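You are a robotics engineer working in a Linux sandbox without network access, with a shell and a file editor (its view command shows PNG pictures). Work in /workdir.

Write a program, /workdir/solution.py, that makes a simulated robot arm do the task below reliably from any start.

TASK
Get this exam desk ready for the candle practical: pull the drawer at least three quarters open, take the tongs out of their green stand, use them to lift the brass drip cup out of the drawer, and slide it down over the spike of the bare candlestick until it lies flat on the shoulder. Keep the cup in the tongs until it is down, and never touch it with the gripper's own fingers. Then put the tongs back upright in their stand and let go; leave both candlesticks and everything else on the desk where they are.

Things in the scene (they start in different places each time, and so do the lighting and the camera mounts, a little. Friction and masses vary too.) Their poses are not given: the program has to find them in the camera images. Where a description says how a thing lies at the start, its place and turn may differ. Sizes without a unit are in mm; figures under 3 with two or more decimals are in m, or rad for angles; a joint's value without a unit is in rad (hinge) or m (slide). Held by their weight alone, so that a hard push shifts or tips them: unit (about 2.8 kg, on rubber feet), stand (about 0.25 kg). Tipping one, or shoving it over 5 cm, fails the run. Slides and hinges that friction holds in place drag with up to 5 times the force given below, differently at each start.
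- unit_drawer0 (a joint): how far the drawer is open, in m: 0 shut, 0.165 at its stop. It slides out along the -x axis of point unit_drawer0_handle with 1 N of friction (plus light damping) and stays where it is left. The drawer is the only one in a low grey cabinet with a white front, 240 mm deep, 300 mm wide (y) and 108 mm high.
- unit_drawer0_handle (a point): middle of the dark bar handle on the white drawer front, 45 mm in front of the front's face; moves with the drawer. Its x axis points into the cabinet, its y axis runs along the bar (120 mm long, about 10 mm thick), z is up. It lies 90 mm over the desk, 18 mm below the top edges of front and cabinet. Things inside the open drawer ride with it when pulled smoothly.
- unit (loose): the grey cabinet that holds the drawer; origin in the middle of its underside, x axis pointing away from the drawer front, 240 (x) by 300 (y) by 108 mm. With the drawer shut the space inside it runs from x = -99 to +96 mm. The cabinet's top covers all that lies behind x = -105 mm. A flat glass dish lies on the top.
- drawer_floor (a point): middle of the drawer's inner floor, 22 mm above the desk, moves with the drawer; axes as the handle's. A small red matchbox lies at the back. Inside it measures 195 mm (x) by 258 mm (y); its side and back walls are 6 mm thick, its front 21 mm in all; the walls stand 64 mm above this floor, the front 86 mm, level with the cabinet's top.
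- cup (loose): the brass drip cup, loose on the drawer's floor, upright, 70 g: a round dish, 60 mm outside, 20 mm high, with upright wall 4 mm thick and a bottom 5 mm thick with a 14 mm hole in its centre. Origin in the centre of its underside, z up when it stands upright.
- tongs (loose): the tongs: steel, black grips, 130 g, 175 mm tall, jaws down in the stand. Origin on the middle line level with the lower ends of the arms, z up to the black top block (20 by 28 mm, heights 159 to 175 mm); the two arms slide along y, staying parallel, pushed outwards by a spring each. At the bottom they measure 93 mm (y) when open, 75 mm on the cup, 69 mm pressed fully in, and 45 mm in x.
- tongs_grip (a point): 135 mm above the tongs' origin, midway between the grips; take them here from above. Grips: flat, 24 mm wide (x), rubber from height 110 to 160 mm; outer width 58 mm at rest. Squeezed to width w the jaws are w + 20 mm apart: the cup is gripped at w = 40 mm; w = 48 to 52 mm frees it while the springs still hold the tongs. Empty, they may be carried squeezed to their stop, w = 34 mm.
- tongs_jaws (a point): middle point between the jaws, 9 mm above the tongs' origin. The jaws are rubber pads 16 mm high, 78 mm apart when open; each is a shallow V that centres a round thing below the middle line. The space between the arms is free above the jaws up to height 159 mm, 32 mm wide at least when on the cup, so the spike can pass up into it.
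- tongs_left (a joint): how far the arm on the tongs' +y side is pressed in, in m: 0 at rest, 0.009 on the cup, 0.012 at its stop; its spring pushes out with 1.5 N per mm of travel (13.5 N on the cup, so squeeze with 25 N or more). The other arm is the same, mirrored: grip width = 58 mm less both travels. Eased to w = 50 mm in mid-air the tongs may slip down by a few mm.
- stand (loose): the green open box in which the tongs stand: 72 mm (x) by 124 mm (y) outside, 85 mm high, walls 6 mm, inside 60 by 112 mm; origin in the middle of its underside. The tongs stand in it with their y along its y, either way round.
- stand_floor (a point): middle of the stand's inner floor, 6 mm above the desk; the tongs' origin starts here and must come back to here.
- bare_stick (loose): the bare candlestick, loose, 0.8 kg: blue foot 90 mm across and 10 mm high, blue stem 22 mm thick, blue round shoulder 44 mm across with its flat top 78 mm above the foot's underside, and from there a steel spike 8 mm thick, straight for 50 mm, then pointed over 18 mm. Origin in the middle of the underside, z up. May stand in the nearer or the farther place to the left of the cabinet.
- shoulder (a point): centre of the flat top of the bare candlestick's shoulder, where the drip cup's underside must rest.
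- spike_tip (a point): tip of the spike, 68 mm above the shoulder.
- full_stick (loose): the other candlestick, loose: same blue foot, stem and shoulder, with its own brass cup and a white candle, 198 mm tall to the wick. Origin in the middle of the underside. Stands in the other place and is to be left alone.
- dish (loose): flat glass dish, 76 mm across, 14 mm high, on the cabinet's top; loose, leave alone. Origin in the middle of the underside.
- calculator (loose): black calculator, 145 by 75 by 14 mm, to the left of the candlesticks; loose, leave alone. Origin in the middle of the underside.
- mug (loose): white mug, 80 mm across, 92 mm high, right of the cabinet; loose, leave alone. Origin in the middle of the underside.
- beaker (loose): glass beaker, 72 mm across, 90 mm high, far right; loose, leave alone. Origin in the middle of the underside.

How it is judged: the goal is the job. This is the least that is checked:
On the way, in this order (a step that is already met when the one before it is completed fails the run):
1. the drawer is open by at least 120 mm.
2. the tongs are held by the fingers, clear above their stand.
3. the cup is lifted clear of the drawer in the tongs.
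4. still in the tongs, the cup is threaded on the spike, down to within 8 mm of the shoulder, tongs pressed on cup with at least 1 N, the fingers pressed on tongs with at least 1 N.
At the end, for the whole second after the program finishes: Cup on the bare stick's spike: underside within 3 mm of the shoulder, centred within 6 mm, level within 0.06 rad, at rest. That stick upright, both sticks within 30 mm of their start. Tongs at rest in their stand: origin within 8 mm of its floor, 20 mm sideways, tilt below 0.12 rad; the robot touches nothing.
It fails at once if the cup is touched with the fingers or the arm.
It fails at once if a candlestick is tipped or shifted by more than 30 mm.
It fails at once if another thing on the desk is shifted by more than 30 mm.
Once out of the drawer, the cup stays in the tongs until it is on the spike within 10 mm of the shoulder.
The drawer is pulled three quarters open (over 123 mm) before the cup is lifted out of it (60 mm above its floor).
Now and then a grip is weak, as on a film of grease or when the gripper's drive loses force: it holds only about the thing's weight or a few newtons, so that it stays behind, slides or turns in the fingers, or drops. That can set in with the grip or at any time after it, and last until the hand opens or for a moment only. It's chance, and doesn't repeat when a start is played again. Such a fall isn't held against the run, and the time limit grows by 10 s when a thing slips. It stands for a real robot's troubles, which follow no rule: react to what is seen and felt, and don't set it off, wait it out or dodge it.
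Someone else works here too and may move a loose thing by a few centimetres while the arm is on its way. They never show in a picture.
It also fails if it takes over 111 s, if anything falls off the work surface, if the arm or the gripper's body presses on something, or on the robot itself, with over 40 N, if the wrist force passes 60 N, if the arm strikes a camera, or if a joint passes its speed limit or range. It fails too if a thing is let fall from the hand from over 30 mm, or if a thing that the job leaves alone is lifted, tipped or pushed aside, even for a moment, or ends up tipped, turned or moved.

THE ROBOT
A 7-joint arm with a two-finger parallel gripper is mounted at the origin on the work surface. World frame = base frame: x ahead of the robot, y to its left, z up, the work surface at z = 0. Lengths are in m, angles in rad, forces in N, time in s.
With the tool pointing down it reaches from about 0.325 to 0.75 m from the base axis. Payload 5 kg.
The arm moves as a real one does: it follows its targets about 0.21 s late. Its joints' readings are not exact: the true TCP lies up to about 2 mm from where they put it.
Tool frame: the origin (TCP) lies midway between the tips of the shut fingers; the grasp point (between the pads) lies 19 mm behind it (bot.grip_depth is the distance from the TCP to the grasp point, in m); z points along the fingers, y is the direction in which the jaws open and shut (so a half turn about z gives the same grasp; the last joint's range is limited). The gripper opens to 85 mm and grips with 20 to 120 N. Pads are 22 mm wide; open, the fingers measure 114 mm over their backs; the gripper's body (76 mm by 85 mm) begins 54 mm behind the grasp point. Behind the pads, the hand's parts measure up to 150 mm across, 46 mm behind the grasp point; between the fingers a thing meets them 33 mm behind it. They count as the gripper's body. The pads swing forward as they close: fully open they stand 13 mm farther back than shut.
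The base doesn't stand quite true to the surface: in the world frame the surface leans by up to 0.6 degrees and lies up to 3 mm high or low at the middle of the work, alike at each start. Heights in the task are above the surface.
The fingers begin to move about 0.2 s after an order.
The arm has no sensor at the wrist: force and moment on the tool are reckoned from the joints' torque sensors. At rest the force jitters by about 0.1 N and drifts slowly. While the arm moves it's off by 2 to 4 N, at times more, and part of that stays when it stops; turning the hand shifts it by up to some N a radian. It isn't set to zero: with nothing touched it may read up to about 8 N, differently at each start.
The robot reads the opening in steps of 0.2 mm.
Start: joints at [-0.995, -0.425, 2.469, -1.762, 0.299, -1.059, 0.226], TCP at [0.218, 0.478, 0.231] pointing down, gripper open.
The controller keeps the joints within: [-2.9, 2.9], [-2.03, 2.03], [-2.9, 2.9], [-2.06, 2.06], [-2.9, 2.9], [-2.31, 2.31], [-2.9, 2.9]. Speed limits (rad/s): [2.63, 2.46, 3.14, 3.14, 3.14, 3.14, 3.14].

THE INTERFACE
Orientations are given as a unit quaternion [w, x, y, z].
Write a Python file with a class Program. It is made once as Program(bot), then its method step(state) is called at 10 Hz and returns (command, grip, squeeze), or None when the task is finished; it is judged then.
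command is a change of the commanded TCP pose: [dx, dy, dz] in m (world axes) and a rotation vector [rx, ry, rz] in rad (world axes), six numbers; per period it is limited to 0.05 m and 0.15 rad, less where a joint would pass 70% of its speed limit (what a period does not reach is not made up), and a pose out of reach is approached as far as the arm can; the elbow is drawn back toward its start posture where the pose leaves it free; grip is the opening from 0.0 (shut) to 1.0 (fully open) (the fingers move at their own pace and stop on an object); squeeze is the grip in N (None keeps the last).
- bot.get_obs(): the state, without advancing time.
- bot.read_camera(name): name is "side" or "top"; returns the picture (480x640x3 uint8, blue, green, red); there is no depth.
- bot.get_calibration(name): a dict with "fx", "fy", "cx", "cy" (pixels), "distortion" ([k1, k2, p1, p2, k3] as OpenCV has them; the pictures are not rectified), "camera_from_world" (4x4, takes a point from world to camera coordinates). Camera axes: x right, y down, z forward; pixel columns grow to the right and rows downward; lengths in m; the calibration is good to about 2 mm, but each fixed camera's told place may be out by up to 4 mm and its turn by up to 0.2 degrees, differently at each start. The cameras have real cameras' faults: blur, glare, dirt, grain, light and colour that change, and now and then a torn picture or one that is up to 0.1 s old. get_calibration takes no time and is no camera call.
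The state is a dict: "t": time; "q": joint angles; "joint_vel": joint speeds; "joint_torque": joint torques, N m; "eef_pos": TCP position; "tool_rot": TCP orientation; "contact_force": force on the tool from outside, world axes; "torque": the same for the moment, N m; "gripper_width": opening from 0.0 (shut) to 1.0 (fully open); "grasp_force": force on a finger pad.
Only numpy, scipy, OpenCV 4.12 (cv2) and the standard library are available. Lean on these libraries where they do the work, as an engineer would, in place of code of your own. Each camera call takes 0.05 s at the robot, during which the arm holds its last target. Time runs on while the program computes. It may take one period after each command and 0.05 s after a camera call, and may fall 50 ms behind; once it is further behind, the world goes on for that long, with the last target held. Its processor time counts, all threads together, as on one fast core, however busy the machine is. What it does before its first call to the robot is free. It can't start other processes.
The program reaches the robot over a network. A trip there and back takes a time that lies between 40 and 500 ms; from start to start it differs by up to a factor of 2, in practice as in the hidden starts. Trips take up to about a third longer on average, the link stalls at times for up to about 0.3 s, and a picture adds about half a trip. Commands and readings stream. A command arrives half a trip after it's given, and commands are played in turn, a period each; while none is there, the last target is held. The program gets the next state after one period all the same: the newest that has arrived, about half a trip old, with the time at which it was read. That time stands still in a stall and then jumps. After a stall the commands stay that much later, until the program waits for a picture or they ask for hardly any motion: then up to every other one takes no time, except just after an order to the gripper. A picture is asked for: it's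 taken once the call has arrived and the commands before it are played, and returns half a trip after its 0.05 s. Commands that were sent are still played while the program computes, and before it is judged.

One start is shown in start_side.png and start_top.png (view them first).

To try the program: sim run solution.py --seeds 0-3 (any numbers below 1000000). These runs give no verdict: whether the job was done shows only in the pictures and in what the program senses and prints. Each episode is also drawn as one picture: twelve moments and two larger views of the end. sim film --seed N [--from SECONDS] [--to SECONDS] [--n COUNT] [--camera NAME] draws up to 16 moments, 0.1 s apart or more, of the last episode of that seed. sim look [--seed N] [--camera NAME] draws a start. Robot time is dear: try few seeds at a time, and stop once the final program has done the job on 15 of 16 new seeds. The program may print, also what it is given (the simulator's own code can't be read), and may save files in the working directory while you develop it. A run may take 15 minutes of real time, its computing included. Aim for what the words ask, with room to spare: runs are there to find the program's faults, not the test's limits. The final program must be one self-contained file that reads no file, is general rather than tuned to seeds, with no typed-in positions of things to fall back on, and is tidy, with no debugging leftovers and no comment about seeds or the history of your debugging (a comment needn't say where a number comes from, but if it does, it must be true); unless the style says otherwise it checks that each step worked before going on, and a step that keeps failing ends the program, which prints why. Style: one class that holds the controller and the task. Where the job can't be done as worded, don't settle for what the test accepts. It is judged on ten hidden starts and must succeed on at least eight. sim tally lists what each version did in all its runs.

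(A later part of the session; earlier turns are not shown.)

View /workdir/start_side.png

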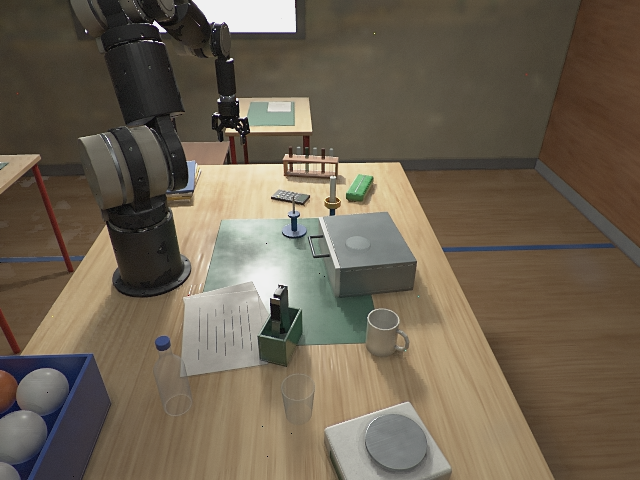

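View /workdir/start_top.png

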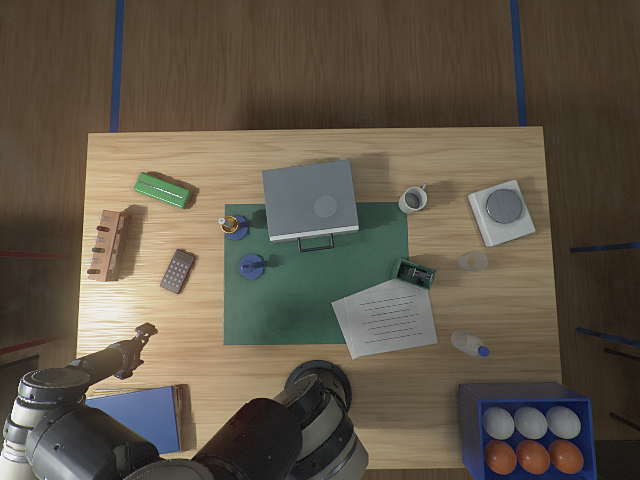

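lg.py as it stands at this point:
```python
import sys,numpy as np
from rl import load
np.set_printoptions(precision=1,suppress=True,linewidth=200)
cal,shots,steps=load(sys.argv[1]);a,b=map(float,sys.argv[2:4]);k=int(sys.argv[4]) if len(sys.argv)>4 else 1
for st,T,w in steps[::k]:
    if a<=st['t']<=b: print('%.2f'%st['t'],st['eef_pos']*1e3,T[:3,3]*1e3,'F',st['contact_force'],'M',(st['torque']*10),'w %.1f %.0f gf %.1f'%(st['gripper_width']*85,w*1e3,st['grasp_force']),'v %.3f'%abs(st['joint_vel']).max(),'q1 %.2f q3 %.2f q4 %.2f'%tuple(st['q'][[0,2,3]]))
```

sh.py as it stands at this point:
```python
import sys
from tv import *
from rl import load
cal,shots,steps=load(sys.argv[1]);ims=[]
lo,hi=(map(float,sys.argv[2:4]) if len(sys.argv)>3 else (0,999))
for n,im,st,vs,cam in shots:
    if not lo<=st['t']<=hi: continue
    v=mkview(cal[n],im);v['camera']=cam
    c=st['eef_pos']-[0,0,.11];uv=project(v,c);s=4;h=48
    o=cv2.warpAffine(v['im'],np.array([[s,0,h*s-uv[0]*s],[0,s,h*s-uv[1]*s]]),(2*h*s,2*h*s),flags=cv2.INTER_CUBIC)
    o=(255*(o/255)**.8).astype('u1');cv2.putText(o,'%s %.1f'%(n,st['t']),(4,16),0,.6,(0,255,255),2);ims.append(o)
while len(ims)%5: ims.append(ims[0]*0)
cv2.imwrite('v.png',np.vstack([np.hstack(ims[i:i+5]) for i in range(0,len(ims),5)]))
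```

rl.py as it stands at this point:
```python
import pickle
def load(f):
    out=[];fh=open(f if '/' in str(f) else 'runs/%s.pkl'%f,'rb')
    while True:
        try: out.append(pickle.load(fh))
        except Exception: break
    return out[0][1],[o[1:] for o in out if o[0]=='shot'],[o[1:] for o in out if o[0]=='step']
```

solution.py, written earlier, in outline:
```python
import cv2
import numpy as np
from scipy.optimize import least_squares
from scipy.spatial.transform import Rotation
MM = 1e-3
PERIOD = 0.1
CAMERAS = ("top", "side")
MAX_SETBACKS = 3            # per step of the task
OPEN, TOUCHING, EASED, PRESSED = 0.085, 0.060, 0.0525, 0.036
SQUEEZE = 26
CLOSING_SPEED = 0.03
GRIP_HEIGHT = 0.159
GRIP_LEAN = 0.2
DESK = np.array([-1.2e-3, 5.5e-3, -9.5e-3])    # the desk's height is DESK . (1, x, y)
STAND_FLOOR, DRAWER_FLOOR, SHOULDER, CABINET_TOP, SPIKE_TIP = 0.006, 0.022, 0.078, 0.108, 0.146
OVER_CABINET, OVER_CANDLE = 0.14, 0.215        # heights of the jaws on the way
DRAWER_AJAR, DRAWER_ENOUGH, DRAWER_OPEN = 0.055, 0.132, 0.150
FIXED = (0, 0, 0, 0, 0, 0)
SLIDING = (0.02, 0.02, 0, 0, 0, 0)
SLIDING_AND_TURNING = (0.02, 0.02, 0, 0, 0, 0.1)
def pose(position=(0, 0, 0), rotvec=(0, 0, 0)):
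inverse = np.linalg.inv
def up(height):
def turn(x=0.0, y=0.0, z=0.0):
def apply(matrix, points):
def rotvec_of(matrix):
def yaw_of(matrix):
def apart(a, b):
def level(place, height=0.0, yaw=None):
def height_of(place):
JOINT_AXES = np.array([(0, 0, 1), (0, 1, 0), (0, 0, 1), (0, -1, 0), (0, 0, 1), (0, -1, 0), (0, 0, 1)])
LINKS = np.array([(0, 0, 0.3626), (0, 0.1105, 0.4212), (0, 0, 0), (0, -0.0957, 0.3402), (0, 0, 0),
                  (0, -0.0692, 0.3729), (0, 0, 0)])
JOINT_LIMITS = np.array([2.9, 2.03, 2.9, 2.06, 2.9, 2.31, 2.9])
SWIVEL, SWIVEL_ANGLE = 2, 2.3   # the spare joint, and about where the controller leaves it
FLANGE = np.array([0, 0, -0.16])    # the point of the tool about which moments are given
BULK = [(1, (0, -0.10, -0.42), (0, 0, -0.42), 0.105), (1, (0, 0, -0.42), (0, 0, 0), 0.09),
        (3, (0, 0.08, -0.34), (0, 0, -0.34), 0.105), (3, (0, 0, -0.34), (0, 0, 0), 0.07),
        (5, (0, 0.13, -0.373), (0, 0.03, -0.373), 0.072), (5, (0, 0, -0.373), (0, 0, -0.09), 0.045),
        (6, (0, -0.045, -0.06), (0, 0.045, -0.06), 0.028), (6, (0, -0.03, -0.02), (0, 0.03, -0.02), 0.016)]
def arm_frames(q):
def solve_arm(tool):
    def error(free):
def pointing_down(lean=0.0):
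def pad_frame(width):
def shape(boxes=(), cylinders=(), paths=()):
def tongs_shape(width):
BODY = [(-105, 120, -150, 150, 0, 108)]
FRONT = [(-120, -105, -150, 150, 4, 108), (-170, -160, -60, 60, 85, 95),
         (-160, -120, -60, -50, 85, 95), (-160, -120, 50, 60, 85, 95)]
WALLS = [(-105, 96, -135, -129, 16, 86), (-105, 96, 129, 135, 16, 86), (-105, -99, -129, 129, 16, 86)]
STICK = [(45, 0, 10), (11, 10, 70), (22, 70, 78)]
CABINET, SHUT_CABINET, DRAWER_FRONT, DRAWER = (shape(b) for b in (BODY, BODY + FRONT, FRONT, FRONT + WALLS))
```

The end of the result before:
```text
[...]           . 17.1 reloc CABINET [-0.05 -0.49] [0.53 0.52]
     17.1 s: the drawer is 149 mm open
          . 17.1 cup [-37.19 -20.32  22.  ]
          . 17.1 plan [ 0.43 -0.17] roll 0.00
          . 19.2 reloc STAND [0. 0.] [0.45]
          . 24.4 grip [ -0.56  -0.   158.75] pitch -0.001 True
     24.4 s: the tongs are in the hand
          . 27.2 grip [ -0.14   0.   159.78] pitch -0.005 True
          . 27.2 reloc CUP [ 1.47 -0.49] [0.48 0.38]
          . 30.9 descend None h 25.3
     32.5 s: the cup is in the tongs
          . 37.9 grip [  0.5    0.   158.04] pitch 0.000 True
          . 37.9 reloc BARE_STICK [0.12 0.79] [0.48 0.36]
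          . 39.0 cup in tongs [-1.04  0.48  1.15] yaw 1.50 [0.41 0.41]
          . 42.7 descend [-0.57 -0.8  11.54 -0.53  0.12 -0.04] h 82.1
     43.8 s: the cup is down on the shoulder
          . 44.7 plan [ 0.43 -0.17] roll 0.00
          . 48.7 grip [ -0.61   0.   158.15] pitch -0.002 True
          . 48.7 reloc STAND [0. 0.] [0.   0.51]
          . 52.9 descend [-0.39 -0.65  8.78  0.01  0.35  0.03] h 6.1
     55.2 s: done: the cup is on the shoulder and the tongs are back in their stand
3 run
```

```bash
cd /workdir; python3 lg.py 41273 20 27; python3 lg.py 41273 31 34 2; python3 sh.py 41273 20 45
```

View /workdir/v.png

```text
20.09 [ 422.3 -342.9  225.1] [ 424.7 -361.8  206.7] F [-2.3 -2.7 -5.8] M [ 5.4 -2.7 -1.6] w 85.0 85 gf 0.0 v 0.437 q1 -2.87 q3 2.46 q4 -1.50
20.19 [ 421.6 -353.   214.5] [ 424.7 -361.8  206.7] F [-2.  -2.5 -6.1] M [ 5.2 -2.7 -1.4] w 85.0 85 gf 0.0 v 0.366 q1 -2.88 q3 2.44 q4 -1.50
20.29 [ 421.1 -359.3  207.4] [ 424.7 -361.8  206.7] F [-2.1 -2.7 -5.9] M [ 5.1 -2.6 -1.2] w 85.0 85 gf 0.0 v 0.202 q1 -2.88 q3 2.42 q4 -1.50
20.39 [ 422.1 -361.2  205.2] [ 424.7 -361.8  206.7] F [-1.9 -2.2 -6.1] M [ 5.4 -2.6 -1.2] w 85.0 85 gf 0.0 v 0.063 q1 -2.89 q3 2.41 q4 -1.49
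20.49 [ 423.9 -361.5  206.4] [ 424.7 -361.8  206.7] F [-1.4 -2.  -5.8] M [ 5.5 -2.4 -0.9] w 85.0 85 gf 0.0 v 0.056 q1 -2.89 q3 2.41 q4 -1.49
20.59 [ 425.1 -361.5  208.2] [ 424.7 -361.8  206.7] F [-1.7 -2.6 -5.7] M [ 5.9 -2.5 -1. ] w 85.0 85 gf 0.0 v 0.034 q1 -2.89 q3 2.41 q4 -1.49
20.69 [ 425.5 -361.6  208.7] [ 424.7 -361.8  206.7] F [-1.6 -2.3 -6.1] M [ 5.9 -2.5 -1. ] w 85.0 85 gf 0.0 v 0.011 q1 -2.88 q3 2.41 q4 -1.49
20.79 [ 425.3 -361.5  207.9] [ 424.7 -361.8  206.7] F [-1.7 -2.2 -6. ] M [ 5.9 -2.4 -1.1] w 85.0 85 gf 0.0 v 0.031 q1 -2.88 q3 2.40 q4 -1.49
20.89 [ 424.9 -361.6  207. ] [ 424.7 -361.8  206.7] F [-1.7 -2.5 -5.9] M [ 5.8 -2.5 -1. ] w 85.0 85 gf 0.0 v 0.026 q1 -2.88 q3 2.40 q4 -1.49
20.99 [ 424.7 -361.7  206.5] [ 424.7 -361.8  206.7] F [-1.8 -2.2 -6. ] M [ 5.6 -2.5 -1.1] w 85.0 85 gf 0.0 v 0.008 q1 -2.88 q3 2.40 q4 -1.49
21.08 [ 424.7 -361.8  206.4] [ 424.4 -361.9  205.2] F [-1.5 -1.8 -5.8] M [ 5.4 -2.4 -1. ] w 85.0 85 gf 0.0 v 0.002 q1 -2.88 q3 2.40 q4 -1.49
21.54 [ 424.6 -361.8  206.5] [ 423.6 -362.1  201. ] F [-1.5 -1.8 -5.7] M [ 5.4 -2.5 -1.1] w 85.0 85 gf 0.0 v 0.001 q1 -2.88 q3 2.40 q4 -1.49
21.64 [ 424.7 -361.8  206.5] [ 422.3 -362.5  194.6] F [-1.5 -2.  -5.7] M [ 5.4 -2.4 -1. ] w 85.0 85 gf 0.0 v 0.001 q1 -2.88 q3 2.40 q4 -1.49
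21.74 [ 424.7 -361.8  206.5] [ 420.6 -362.9  186.4] F [-1.7 -1.9 -5.7] M [ 5.3 -2.4 -1.1] w 85.0 85 gf 0.0 v 0.009 q1 -2.88 q3 2.40 q4 -1.49
21.84 [ 425.5 -361.9  206.2] [ 418.8 -363.4  177.3] F [-1.3 -2.4 -5.6] M [ 5.6 -2.4 -1. ] w 85.0 85 gf 0.0 v 0.039 q1 -2.88 q3 2.40 q4 -1.49
21.94 [ 425.2 -362.   204.1] [ 417.  -363.8  168.2] F [-1.1 -3.2 -5.1] M [ 5.7 -2.2 -0.6] w 85.0 85 gf 0.0 v 0.089 q1 -2.88 q3 2.40 q4 -1.50
22.03 [ 424.2 -362.   199.9] [ 415.3 -364.3  160. ] F [-1.3 -3.3 -5.2] M [ 5.9 -2.3 -0.8] w 85.0 85 gf 0.0 v 0.136 q1 -2.88 q3 2.40 q4 -1.50
22.14 [ 422.6 -362.1  192.5] [ 414.  -364.6  153.5] F [-1.4 -2.  -4.6] M [ 4.7 -2.2 -0.8] w 85.0 85 gf 0.0 v 0.179 q1 -2.88 q3 2.40 q4 -1.52
22.24 [ 420.9 -362.3  184.1] [ 413.1 -364.8  149.4] F [-0.8 -1.8 -4.7] M [ 4.6 -2.1 -0.6] w 85.0 85 gf 0.0 v 0.200 q1 -2.88 q3 2.40 q4 -1.53
22.34 [ 418.8 -362.9  175.2] [ 412.9 -364.9  147.9] F [-1.2 -2.4 -4.9] M [ 5.1 -2.3 -0.8] w 85.0 85 gf 0.0 v 0.202 q1 -2.89 q3 2.40 q4 -1.54
22.44 [ 416.7 -363.7  166.7] [ 412.9 -364.9  147.9] F [-2.1 -4.1 -5.4] M [ 6.  -2.6 -1.2] w 85.0 62 gf 0.0 v 0.185 q1 -2.89 q3 2.40 q4 -1.55
22.54 [ 414.9 -364.2  159.2] [ 412.9 -364.9  147.9] F [-1.8 -3.5 -5.6] M [ 5.8 -2.5 -1. ] w 85.0 62 gf 0.0 v 0.150 q1 -2.89 q3 2.40 q4 -1.56
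22.63 [ 413.8 -364.6  153.9] [ 412.9 -364.9  147.9] F [-2.2 -3.3 -5.7] M [ 6.  -2.6 -1.3] w 85.0 62 gf 0.0 v 0.109 q1 -2.89 q3 2.40 q4 -1.57
22.74 [ 413.  -364.8  150. ] [ 412.9 -364.9  147.9] F [-1.9 -3.3 -4.9] M [ 5.2 -2.4 -1.2] w 85.0 62 gf 0.0 v 0.055 q1 -2.89 q3 2.40 q4 -1.58
22.84 [ 412.9 -364.9  148.7] [ 412.9 -364.9  147.9] F [-1.8 -2.9 -5. ] M [ 5.  -2.6 -1.1] w 84.4 62 gf 0.0 v 0.023 q1 -2.89 q3 2.40 q4 -1.58
22.94 [ 413.1 -364.9  148.4] [ 412.9 -364.9  147.9] F [-1.7 -2.8 -4.6] M [ 5.  -2.4 -1.1] w 71.7 62 gf 0.0 v 0.009 q1 -2.89 q3 2.40 q4 -1.58
23.04 [ 413.1 -364.9  148.3] [ 413.1 -362.5  148.5] F [-1.8 -2.6 -4.5] M [ 4.8 -2.4 -1.1] w 62.1 59 gf 0.0 v 0.004 q1 -2.89 q3 2.40 q4 -1.58
23.13 [ 413.1 -364.9  148.3] [ 413.5 -357.7  149.6] F [-2.  -2.9 -4.3] M [ 4.5 -2.4 -1.2] w 62.1 56 gf 0.1 v 0.002 q1 -2.89 q3 2.40 q4 -1.58
23.24 [ 413.1 -364.9  148.2] [ 413.6 -355.4  150.1] F [-2.  -2.8 -4.2] M [ 4.5 -2.4 -1.2] w 62.1 53 gf 0.1 v 0.001 q1 -2.89 q3 2.40 q4 -1.58
23.34 [ 413.  -364.9  148.2] [ 413.6 -355.4  150.1] F [-1.7 -2.7 -4.2] M [ 4.6 -2.6 -1.2] w 62.1 52 gf 0.1 v 0.008 q1 -2.89 q3 2.40 q4 -1.58
23.44 [ 412.1 -364.6  148.1] [ 413.6 -355.4  150.1] F [-2.2 -4.1 -3.8] M [ 3.7 -2.4 -1.1] w 61.5 52 gf 0.2 v 0.040 q1 -2.89 q3 2.40 q4 -1.58
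23.54 [ 411.6 -362.1  148.3] [ 413.6 -355.4  150.1] F [-2.1 -3.6 -4.2] M [ 4.1 -2.2 -1.1] w 58.5 52 gf 0.5 v 0.095 q1 -2.88 q3 2.39 q4 -1.59
23.64 [ 412.9 -358.3  149.3] [ 413.6 -355.4  150.1] F [-2.1 -2.5 -6.8] M [ 5.4 -3.3 -1.4] w 55.5 52 gf 2.6 v 0.092 q1 -2.87 q3 2.39 q4 -1.59
23.74 [ 414.5 -355.5  150.1] [ 413.6 -355.3  151.6] F [-2.1 -2.7 -6.2] M [ 5.4 -3.4 -1.5] w 53.0 52 gf 4.8 v 0.037 q1 -2.86 q3 2.39 q4 -1.60
23.84 [ 414.5 -355.   150.4] [ 413.6 -355.1  154.6] F [-2.6 -3.3 -5.6] M [ 5.1 -3.3 -1.7] w 52.6 52 gf 5.1 v 0.008 q1 -2.86 q3 2.39 q4 -1.60
23.94 [ 414.2 -355.   150.4] [ 413.6 -355.   156.1] F [-2.3 -3.  -5.4] M [ 4.8 -3.1 -1.4] w 52.6 52 gf 5.1 v 0.003 q1 -2.86 q3 2.39 q4 -1.60
24.04 [ 414.1 -355.1  150.3] [ 413.7 -354.9  156.9] F [-2.4 -2.7 -5.6] M [ 4.8 -3.2 -1.4] w 52.6 49 gf 5.1 v 0.002 q1 -2.86 q3 2.39 q4 -1.60
24.14 [ 413.9 -355.4  150.5] [ 413.7 -354.7  159.2] F [-1.6 -2.7 -5.5] M [ 4.7 -3.1 -1.2] w 52.6 46 gf 5.1 v 0.018 q1 -2.86 q3 2.39 q4 -1.60
24.24 [ 412.6 -355.4  151.7] [ 413.8 -354.5  162.5] F [-1.5 -2.1 -5.7] M [ 4.6 -2.6 -0.8] w 52.6 43 gf 5.1 v 0.049 q1 -2.86 q3 2.39 q4 -1.60
24.34 [ 412.6 -355.7  154. ] [ 413.9 -354.3  166.1] F [-1.7 -3.  -5.8] M [ 5.  -2.8 -1. ] w 52.6 40 gf 5.1 v 0.038 q1 -2.86 q3 2.38 q4 -1.60
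24.44 [ 413.3 -355.3  155.9] [ 414.  -354.1  169.4] F [-1.2 -3.2 -6.3] M [ 4.8 -2.9 -0.7] w 52.2 37 gf 5.3 v 0.034 q1 -2.86 q3 2.38 q4 -1.59
24.54 [ 413.6 -354.9  157.7] [ 414.1 -353.9  171.7] F [-1.4 -3.1 -6.1] M [ 4.7 -3.  -0.9] w 49.2 36 gf 7.6 v 0.047 q1 -2.86 q3 2.38 q4 -1.59
24.64 [ 413.6 -354.7  160. ] [ 414.1 -353.9  172.5] F [-1.3 -3.5 -5.9] M [ 4.6 -2.9 -0.7] w 46.2 36 gf 9.8 v 0.064 q1 -2.86 q3 2.38 q4 -1.59
24.74 [ 413.7 -354.5  163.1] [ 414.1 -353.7  174.9] F [-1.7 -3.5 -6.2] M [ 4.9 -3.1 -1. ] w 43.2 36 gf 12.1 v 0.072 q1 -2.85 q3 2.37 q4 -1.59
24.84 [ 414.  -354.3  166.5] [ 414.1 -353.2  182. ] F [-2.  -3.2 -6.2] M [ 4.7 -3.2 -1.2] w 40.2 36 gf 14.4 v 0.067 q1 -2.85 q3 2.37 q4 -1.59
24.94 [ 414.3 -354.   169.5] [ 414.1 -352.4  193.1] F [-1.1 -3.7 -6.1] M [ 4.9 -2.8 -0.6] w 37.2 36 gf 16.7 v 0.051 q1 -2.85 q3 2.37 q4 -1.58
25.04 [ 414.4 -353.9  171.5] [ 414.1 -351.4  207.5] F [-1.3 -3.  -6.6] M [ 5.8 -2.9 -0.8] w 36.4 36 gf 17.5 v 0.039 q1 -2.85 q3 2.37 q4 -1.58
25.14 [ 414.  -353.7  173.2] [ 414.1 -350.3  223.8] F [-1.  -2.7 -6.9] M [ 5.6 -2.7 -0.6] w 36.4 36 gf 17.5 v 0.068 q1 -2.85 q3 2.36 q4 -1.58
25.24 [ 413.4 -353.6  177.1] [ 414.1 -349.1  240.8] F [-1.1 -2.6 -7.9] M [ 6.  -2.9 -0.8] w 36.4 36 gf 17.5 v 0.138 q1 -2.85 q3 2.36 q4 -1.58
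25.34 [ 413.3 -353.2  184.9] [ 414.1 -348.   257.2] F [-1.3 -2.7 -8.4] M [ 6.3 -2.8 -0.7] w 36.4 36 gf 17.5 v 0.215 q1 -2.84 q3 2.35 q4 -1.57
25.44 [ 413.8 -352.3  196.8] [ 414.1 -347.   271.5] F [-2.6 -2.2 -7.2] M [ 5.5 -3.5 -1.7] w 36.4 36 gf 17.5 v 0.288 q1 -2.83 q3 2.34 q4 -1.56
25.54 [ 414.5 -351.1  211.6] [ 414.1 -346.2  282.7] F [-2.1 -3.  -5.7] M [ 5.1 -3.1 -1.3] w 36.4 36 gf 17.5 v 0.341 q1 -2.82 q3 2.32 q4 -1.54
25.64 [ 414.9 -349.9  227.8] [ 414.1 -345.7  289.8] F [-1.9 -2.3 -6.5] M [ 5.4 -3.1 -1.3] w 36.4 36 gf 17.5 v 0.373 q1 -2.81 q3 2.31 q4 -1.53
25.74 [ 415.1 -348.7  244.2] [ 414.1 -345.6  292.2] F [-1.4 -2.  -6.5] M [ 5.4 -2.8 -0.8] w 36.4 36 gf 17.5 v 0.373 q1 -2.81 q3 2.29 q4 -1.51
25.84 [ 415.3 -347.6  259.7] [ 414.1 -345.6  292.2] F [-1.4 -2.3 -6.7] M [ 5.5 -2.8 -0.9] w 36.4 36 gf 17.5 v 0.343 q1 -2.80 q3 2.28 q4 -1.48
25.94 [ 415.3 -346.7  273. ] [ 414.1 -345.6  292.2] F [-0.9 -2.8 -6.1] M [ 5.5 -2.5 -0.5] w 36.4 36 gf 17.5 v 0.284 q1 -2.79 q3 2.27 q4 -1.46
26.04 [ 415.1 -346.1  282.9] [ 414.1 -345.6  292.2] F [-0.8 -2.3 -6.1] M [ 5.4 -2.3 -0.3] w 36.4 36 gf 17.5 v 0.196 q1 -2.79 q3 2.26 q4 -1.45
26.14 [ 414.7 -345.7  288.4] [ 414.1 -345.6  292.2] F [-1.  -3.1 -6.3] M [ 5.8 -2.4 -0.4] w 36.4 36 gf 17.5 v 0.105 q1 -2.79 q3 2.25 q4 -1.44
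26.24 [ 414.2 -345.6  290.4] [ 414.1 -345.6  292.2] F [-1.2 -3.2 -6.6] M [ 5.8 -2.7 -0.7] w 36.4 36 gf 17.5 v 0.044 q1 -2.79 q3 2.25 q4 -1.44
26.34 [ 413.9 -345.6  291.1] [ 414.1 -345.6  292.2] F [-1.7 -3.4 -7.2] M [ 6.2 -2.9 -1. ] w 36.4 36 gf 17.5 v 0.018 q1 -2.79 q3 2.25 q4 -1.43
26.44 [ 413.8 -345.7  291.5] [ 414.1 -345.6  292.2] F [-1.7 -3.3 -7.1] M [ 6.2 -3.1 -1.1] w 36.4 36 gf 17.5 v 0.007 q1 -2.79 q3 2.25 q4 -1.43
26.54 [ 413.8 -345.7  291.6] [ 413.9 -345.7  289.9] F [-1.9 -3.5 -7.5] M [ 6.5 -3.  -1.1] w 36.4 36 gf 17.5 v 0.003 q1 -2.79 q3 2.25 q4 -1.43
31.05 [ 413.9 -354.9  155. ] [ 413.1 -355.3  149.9] F [-1.1 -2.8 -6.1] M [ 5.5 -2.8 -0.7] w 50.8 52 gf 6.4 v 0.058 q1 -2.86 q3 2.36 q4 -1.58
31.25 [ 413.  -355.3  150.5] [ 413.1 -355.3  149.9] F [-1.6 -2.6 -6.8] M [ 5.6 -3.  -1. ] w 52.6 52 gf 4.9 v 0.028 q1 -2.86 q3 2.37 q4 -1.59
31.45 [ 412.9 -355.6  150. ] [ 413.1 -355.4  149.1] F [-1.5 -3.   0.9] M [ 4.8  0.2 -0.4] w 52.6 52 gf 4.6 v 0.003 q1 -2.86 q3 2.37 q4 -1.59
31.65 [ 413.1 -355.6  149.9] [ 413.1 -355.5  147.5] F [-1.3 -3.2  1.5] M [ 4.5  0.6 -0.3] w 52.6 52 gf 4.5 v 0.001 q1 -2.86 q3 2.37 q4 -1.59
31.85 [ 413.2 -355.7  149.8] [ 413.1 -355.6  145.9] F [-1.4 -3.4  2.2] M [ 2.9  1.1 -0.2] w 52.6 52 gf 4.3 v 0.011 q1 -2.86 q3 2.37 q4 -1.59
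32.05 [ 413.3 -355.9  148.9] [ 413.1 -355.7  144.3] F [-1.7 -3.   4.3] M [ 3.6  1.2 -0.7] w 52.6 52 gf 5.0 v 0.014 q1 -2.86 q3 2.37 q4 -1.59
32.24 [ 413.3 -355.9  147.3] [ 413.3 -355.9  147.3] F [-1.7 -2.6  5.1] M [ 4.6  1.3 -1. ] w 52.6 52 gf 5.5 v 0.015 q1 -2.86 q3 2.37 q4 -1.59
32.45 [ 413.3 -356.   145.7] [ 412.8 -362.   145.6] F [-2.1 -2.3  6.1] M [ 5.8  1.3 -1.4] w 52.6 62 gf 5.9 v 0.015 q1 -2.86 q3 2.37 q4 -1.59
32.65 [ 413.1 -356.   145.1] [ 412.6 -364.   145. ] F [-2.3 -2.6  0.9] M [ 5.4 -1.1 -1.7] w 52.6 85 gf 5.3 v 0.025 q1 -2.86 q3 2.37 q4 -1.59
32.85 [ 413.9 -358.5  146.4] [ 412.6 -364.   145. ] F [-1.9 -1.6 -5.1] M [ 4.9 -2.8 -1.4] w 62.1 85 gf 0.0 v 0.089 q1 -2.87 q3 2.36 q4 -1.58
33.05 [ 411.5 -364.1  144.4] [ 412.6 -364.   145. ] F [-2.  -2.  -4.2] M [ 4.2 -2.4 -1.2] w 62.7 85 gf 0.0 v 0.053 q1 -2.87 q3 2.35 q4 -1.57
33.25 [ 412.  -364.1  144.4] [ 413.3 -363.8  148.4] F [-2.3 -2.6 -4.7] M [ 4.8 -2.8 -1.6] w 85.0 85 gf 0.0 v 0.017 q1 -2.88 q3 2.35 q4 -1.57
33.45 [ 412.6 -364.1  145.2] [ 418.2 -362.6  171.6] F [-2.2 -2.3 -5.1] M [ 5.  -2.8 -1.5] w 85.0 85 gf 0.0 v 0.001 q1 -2.88 q3 2.35 q4 -1.57
33.65 [ 412.6 -363.7  146.5] [ 424.3 -361.1  200.5] F [-2.3 -2.7 -5.4] M [ 5.3 -2.8 -1.6] w 85.0 85 gf 0.0 v 0.088 q1 -2.87 q3 2.35 q4 -1.57
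33.85 [ 415.7 -363.1  161.6] [ 427.1 -360.5  213.4] F [-2.5 -2.7 -5.9] M [ 5.5 -2.7 -1.5] w 85.0 85 gf 0.0 v 0.286 q1 -2.87 q3 2.33 q4 -1.54
```

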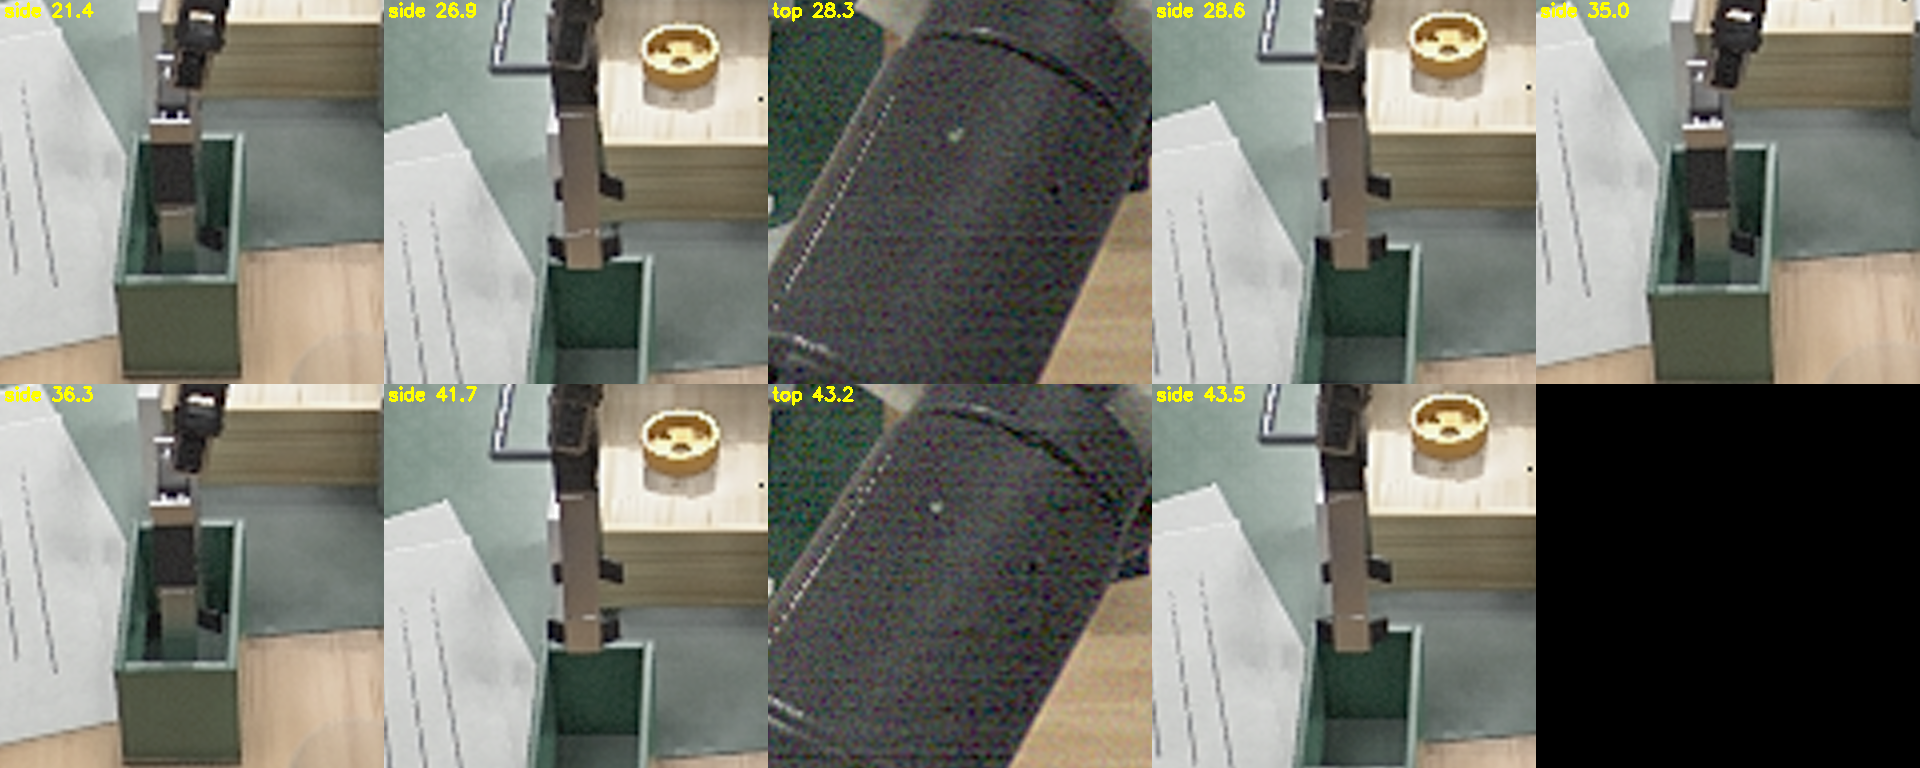

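```bash
cd /workdir; python3 lg.py 40677 31.4 34.8
cat > ev.py <<'E'
import glob,pickle,time
from solution import *
import solution as S
from rl import load
np.set_printoptions(precision=2,suppress=True,linewidth=200)
def mk(cal,shot):
    n,im,st,va,cam=shot;c=cal[n];K=np.array([[c['fx'],0,c['cx']],[0,c['fy'],c['cy']],[0,0,1]])
    m=cv2.initUndistortRectifyMap(K,np.array(c['distortion']),None,K,(640,480),cv2.CV_32FC1);p=cv2.remap(im,*m,cv2.INTER_CUBIC)
    v=dict(K=K,camera=cam,picture=p,**edge_maps(shades(p)));v['free']=clear_of_arm(v,st['q']);return v
def draw(v,items,c,h=40,s=4):
    uv=project(v,np.array(c));M=np.array([[s,0,h*s-uv[0]*s],[0,s,h*s-uv[1]*s]])
    im=cv2.warpAffine(v['picture'],M,(2*h*s,2*h*s),flags=cv2.INTER_CUBIC)
    for sol,pl,ob in items:
        p,n=visible_edges(v,sol,pl,ob)
        if len(p):
          for q in project(v,apply(pl,p))*s+M[:,2]: cv2.circle(im,(int(round(q[0])),int(round(q[1]))),1,(0,0,255),-1)
    return im
def sheet(ims,n,f='v.png'):
    ims=list(ims)
    while len(ims)%n: ims.append(ims[0]*0)
    cv2.imwrite(f,np.vstack([np.hstack(ims[i:i+n]) for i in range(0,len(ims),n)]))
NOM=inverse(up(GRIP_HEIGHT)@pointing_down(GRIP_LEAN))
E
cat > t6.py <<'E'
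from ev import *
data=[]
for f in sorted(glob.glob('runs/*')):
    cal,shots,_=load(f)
    for sh in shots:
        if sh[0]=='side' and 'held' in sh[3] and not(f.endswith('41273.pkl') and sh[2]['t']>30):
            w=sh[2]['gripper_width']*OPEN;data.append((f,sh[2]['t'],mk(cal,sh),w,arm_frames(sh[2]['q'])[-1]@pad_frame(w)@NOM))
def new(width):
    g=width/2/MM;paths=[];boxes=[(-10,10,-14,14,159,175)]
    for s in(-1,1):
        lo,hi=sorted((s*(g-5),s*g));boxes.append((-12,12,lo,hi,110,175))
        paths.append([(x,s*(g+y),z) for x,y,z in[(-10,-1,108),(-10,17,26),(-10,17,0),(10,17,0),(10,17,26),(10,-1,108)]])
        for i in(-1,1): paths.append([(i*x,s*(g+y),z) for x,y,z in[(10,12,1),(21.5,6.5,1),(21.5,4,17),(10,9,17)]])
    return shape(boxes,paths=paths)
def screen(width):
    g=width/2/MM;b=[]
    for s in(-1,1):
        for z0,z1,y in[(0,30,14),(30,55,11),(55,80,5),(80,110,-1)]: b.append((-9.5,9.5,*sorted((s*(g+y),s*(g+y+2))),z0-(2 if z0 else 0),z1+2))
    return shape(b)
zs=np.arange(-30,16,1.5);ims=[]
for f,t,v,w,G in data:
    out=[]
    for sol,ob in((tongs_shape(w),()),(new(w),()),(new(w),[(screen(w),G)])):
        p,n=visible_edges(v,sol,G,ob)
        sc=np.array([max(edge_support(v,project(v,apply(G@pose((x*MM,0,z*MM)),p))[None],n)[0] for x in(-3,-1.5,0,1.5,3)) for z in zs])
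        near=abs(zs)<3.1;out.append('%5.1f %.2f %+.2f |'%(zs[sc.argmax()],sc[near].max(),sc[near].max()-sc[abs(zs)>5].max()))
    print(f,'%.1f'%t,*out);ims.append(draw(v,[(new(w),G,[(screen(w),G)])],G[:3,3]+[0,0,.06],h=32,s=5))
sheet(ims,6)
E
python3 t6.py
```

View /workdir/v.png

```text
31.45 [501.1 -41.2 219.2] [501.2 -40.6 189. ] F [-0.4  2.3 -1.5] M [ 2.8 -1.5 -3.7] w 36.4 52 gf 17.6 v 0.288 q1 -2.31 q3 2.43 q4 -1.57
31.55 [500.9 -41.2 207.2] [501.2 -40.6 189. ] F [-1.3  1.2 -2.2] M [ 1.9 -0.9 -3.4] w 36.4 52 gf 17.6 v 0.238 q1 -2.32 q3 2.44 q4 -1.58
31.65 [500.8 -41.3 198.1] [501.2 -40.6 189. ] F [-0.3  2.  -2.1] M [ 3.  -2.1 -3.6] w 36.4 52 gf 17.6 v 0.166 q1 -2.32 q3 2.46 q4 -1.59
31.75 [500.8 -41.2 192.7] [501.2 -40.6 189. ] F [-1.2  1.5 -2.1] M [ 2.4 -1.2 -3.7] w 36.4 52 gf 17.6 v 0.094 q1 -2.33 q3 2.47 q4 -1.60
31.85 [501.  -40.4 190.4] [501.2 -40.6 189. ] F [-1.   2.4 -2.4] M [ 4.  -1.7 -3.7] w 37.0 52 gf 17.2 v 0.067 q1 -2.33 q3 2.48 q4 -1.60
31.95 [501.3 -40.3 189.9] [501.2 -40.6 189. ] F [-1.4  1.6 -1.9] M [ 3.1 -1.2 -4.4] w 50.8 52 gf 6.6 v 0.057 q1 -2.34 q3 2.48 q4 -1.60
32.05 [501.5 -40.1 189.8] [501.2 -40.6 187.6] F [-1.3  1.8 -1.9] M [ 3.  -1.2 -4.3] w 52.6 52 gf 5.2 v 0.053 q1 -2.34 q3 2.49 q4 -1.60
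32.15 [501.4 -40.1 189.7] [501.2 -40.6 186.2] F [-1.3  1.8 -1.9] M [ 3.  -1.  -4.4] w 52.6 52 gf 5.2 v 0.050 q1 -2.34 q3 2.50 q4 -1.60
32.25 [501.4 -40.3 189.4] [501.2 -40.6 184.8] F [-1.2  1.7 -1.7] M [ 2.5 -1.  -3.9] w 52.6 52 gf 5.2 v 0.046 q1 -2.34 q3 2.50 q4 -1.60
32.35 [501.3 -40.5 189.2] [501.2 -40.7 183.4] F [-1.4  1.8 -1.4] M [ 2.5 -0.4 -4.6] w 52.6 52 gf 5.2 v 0.047 q1 -2.35 q3 2.50 q4 -1.60
32.45 [501.3 -40.5 188.5] [501.2 -40.7 182. ] F [-1.2  1.9 -1.3] M [ 2.5 -0.6 -4.5] w 52.6 52 gf 5.2 v 0.051 q1 -2.35 q3 2.51 q4 -1.60
32.55 [501.3 -40.5 187.4] [501.3 -40.5 187.4] F [-1.2  2.6  2.8] M [ 3.2  1.  -5. ] w 52.6 52 gf 4.9 v 0.052 q1 -2.35 q3 2.51 q4 -1.60
32.65 [501.3 -40.5 186.2] [501.2 -40.5 189.7] F [-1.5  2.8  2.9] M [ 3.1  1.6 -5. ] w 52.6 52 gf 4.6 v 0.051 q1 -2.35 q3 2.52 q4 -1.60
32.75 [501.4 -40.5 184.9] [501.2 -40.6 192. ] F [-1.   3.9  6. ] M [ 6.4  2.2 -5.1] w 52.6 52 gf 3.8 v 0.049 q1 -2.36 q3 2.52 q4 -1.61
32.85 [501.3 -40.4 183.8] [501.1 -42.6 190.6] F [-0.4  2.3  1.3] M [ 1.1 -0.  -4.2] w 52.6 52 gf 4.3 v 0.039 q1 -2.36 q3 2.53 q4 -1.61
32.95 [500.9 -41.1 184.1] [501.1 -44.6 189.1] F [-0.4  2.4 -1.6] M [ 2.7 -1.6 -3.9] w 52.6 52 gf 4.2 v 0.052 q1 -2.36 q3 2.53 q4 -1.61
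33.05 [500.6 -41.4 186.7] [501.1 -44.6 189.1] F [-0.5  2.  -2.2] M [ 3.5 -2.4 -3.4] w 52.6 52 gf 4.2 v 0.060 q1 -2.36 q3 2.53 q4 -1.60
33.15 [501.2 -41.  189.8] [501.1 -44.6 189.1] F [-0.2  2.1 -2.4] M [ 4.5 -3.2 -3.6] w 52.6 52 gf 4.2 v 0.061 q1 -2.36 q3 2.53 q4 -1.60
33.25 [501.6 -40.9 191.2] [501.1 -44.6 189.1] F [-0.8  2.4 -2. ] M [ 4.1 -2.3 -4.2] w 52.6 52 gf 4.2 v 0.035 q1 -2.36 q3 2.54 q4 -1.60
33.35 [501.2 -42.2 190.8] [501.1 -44.6 189.1] F [-0.2  2.1 -1.6] M [ 3.1 -2.1 -3.3] w 52.6 52 gf 4.2 v 0.051 q1 -2.36 q3 2.54 q4 -1.60
33.45 [501.1 -43.9 189.8] [501.1 -44.6 189.1] F [-0.   1.7 -1. ] M [ 1.8 -1.6 -2.5] w 52.6 52 gf 4.2 v 0.036 q1 -2.37 q3 2.54 q4 -1.60
33.55 [501.2 -44.7 189.3] [501.1 -44.6 189.1] F [ 0.1  1.7 -0.9] M [ 1.4 -1.4 -2.2] w 52.6 52 gf 4.2 v 0.025 q1 -2.37 q3 2.55 q4 -1.60
33.65 [501.1 -44.7 188.9] [501.1 -44.6 189.1] F [-0.   1.6 -0.8] M [ 1.3 -1.  -2.4] w 52.6 52 gf 4.2 v 0.025 q1 -2.37 q3 2.55 q4 -1.60
33.75 [501.  -44.5 188.8] [501.1 -44.6 187.6] F [-0.1  1.8 -0.7] M [ 1.  -0.6 -2.6] w 52.6 52 gf 4.2 v 0.024 q1 -2.37 q3 2.55 q4 -1.60
33.85 [501.1 -44.4 189. ] [501.1 -44.6 186.1] F [-0.   1.5 -0.2] M [ 0.3 -0.3 -2. ] w 52.6 52 gf 4.2 v 0.021 q1 -2.37 q3 2.55 q4 -1.60
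33.95 [501.1 -44.4 189.2] [501.1 -44.6 184.6] F [-0.1  1.5 -0.1] M [ 0.2 -0.1 -2.3] w 52.6 52 gf 4.2 v 0.021 q1 -2.37 q3 2.55 q4 -1.60
34.05 [501.2 -44.5 189.2] [501.1 -44.7 183.1] F [-0.1  1.7  0.1] M [ 0.4 -0.1 -2.3] w 52.6 52 gf 4.2 v 0.022 q1 -2.38 q3 2.56 q4 -1.60
34.15 [501.2 -44.5 188.6] [501.1 -44.7 181.6] F [ 0.4  1.5 -0.2] M [ 0.5 -0.9 -1.7] w 52.6 52 gf 4.2 v 0.029 q1 -2.38 q3 2.56 q4 -1.60
34.25 [501.3 -44.4 187.6] [501.1 -44.7 180.1] F [ 0.8  1.5 -0.6] M [ 0.9 -1.5 -1.4] w 52.6 52 gf 4.2 v 0.032 q1 -2.38 q3 2.56 q4 -1.60
34.35 [501.2 -44.5 186.2] [501.1 -44.7 178.6] F [ 0.5  2.1 -0.4] M [ 1.2 -1.2 -2.1] w 52.6 52 gf 4.2 v 0.035 q1 -2.38 q3 2.56 q4 -1.60
34.45 [501.1 -44.6 184.5] [501.1 -44.7 177.1] F [ 1.   2.3 -0.5] M [ 1.5 -1.9 -1.7] w 52.6 52 gf 4.2 v 0.037 q1 -2.38 q3 2.57 q4 -1.61
34.55 [501.1 -44.7 182.8] [501.1 -44.7 175.6] F [ 0.9  2.  -0.5] M [ 1.2 -1.5 -1.7] w 52.6 52 gf 4.2 v 0.035 q1 -2.38 q3 2.57 q4 -1.61
34.65 [501.1 -44.7 181.3] [501.1 -44.7 174.1] F [ 0.5  2.2 -0.8] M [ 1.9 -1.7 -2.3] w 52.6 52 gf 4.2 v 0.036 q1 -2.39 q3 2.57 q4 -1.61
34.75 [501.1 -44.6 179.9] [501.2 -44.8 172.6] F [-0.1  2.3 -0.8] M [ 2.  -0.8 -3.5] w 52.6 52 gf 4.2 v 0.036 q1 -2.39 q3 2.58 q4 -1.61
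runs/16548.pkl 25.1   0.0 0.24 +0.05 |   0.0 0.27 +0.04 |   0.0 0.32 +0.05 |
runs/16548.pkl 27.8   0.0 0.35 +0.07 |  -1.5 0.41 +0.02 |  -1.5 0.40 +0.02 |
runs/16548.pkl 39.6   0.0 0.29 +0.02 |   0.0 0.37 +0.02 |   0.0 0.39 +0.02 |
runs/16548.pkl 51.4   1.5 0.27 +0.06 |   0.0 0.29 +0.07 |   0.0 0.34 +0.08 |
runs/19407.pkl 24.4   0.0 0.33 +0.07 |  -1.5 0.40 +0.08 |  -1.5 0.45 +0.08 |
runs/19407.pkl 27.2  -1.5 0.35 +0.04 |   0.0 0.44 +0.03 |   0.0 0.45 +0.04 |
runs/19407.pkl 37.9   3.0 0.13 +0.00 |   3.0 0.18 +0.02 |   3.0 0.18 +0.02 |
runs/19407.pkl 48.7   1.5 0.33 +0.06 |   0.0 0.39 +0.07 |   0.0 0.44 +0.08 |
runs/40677.pkl 27.4   7.5 0.26 -0.04 |   6.0 0.30 -0.03 |   6.0 0.36 -0.03 |
runs/40677.pkl 30.4   6.0 0.35 -0.01 |   3.0 0.39 +0.01 |   3.0 0.41 +0.01 |
runs/40677.pkl 42.9  -3.0 0.22 +0.00 |  -3.0 0.28 +0.00 |  -4.5 0.28 -0.00 |
runs/40677.pkl 56.6   0.0 0.36 +0.08 |  -1.5 0.40 +0.07 |  -1.5 0.47 +0.08 |
runs/41273.pkl 26.9  10.5 0.25 -0.06 |   9.0 0.30 -0.06 |   9.0 0.34 -0.08 |
runs/41273.pkl 28.6   9.0 0.26 -0.05 |   9.0 0.31 -0.07 |   9.0 0.35 -0.08 |
runs/7813.pkl 24.4   0.0 0.29 +0.06 |  -1.5 0.33 +0.06 |  -1.5 0.37 +0.07 |
runs/7813.pkl 27.4   0.0 0.27 +0.06 |  -1.5 0.33 +0.06 |  -1.5 0.38 +0.05 |
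runs/7813.pkl 38.1 -10.5 0.19 -0.00 | -10.5 0.27 -0.02 | -10.5 0.26 -0.02 |
runs/7813.pkl 49.5   0.0 0.29 +0.08 |  -1.5 0.31 +0.06 |   0.0 0.36 +0.08 |
```

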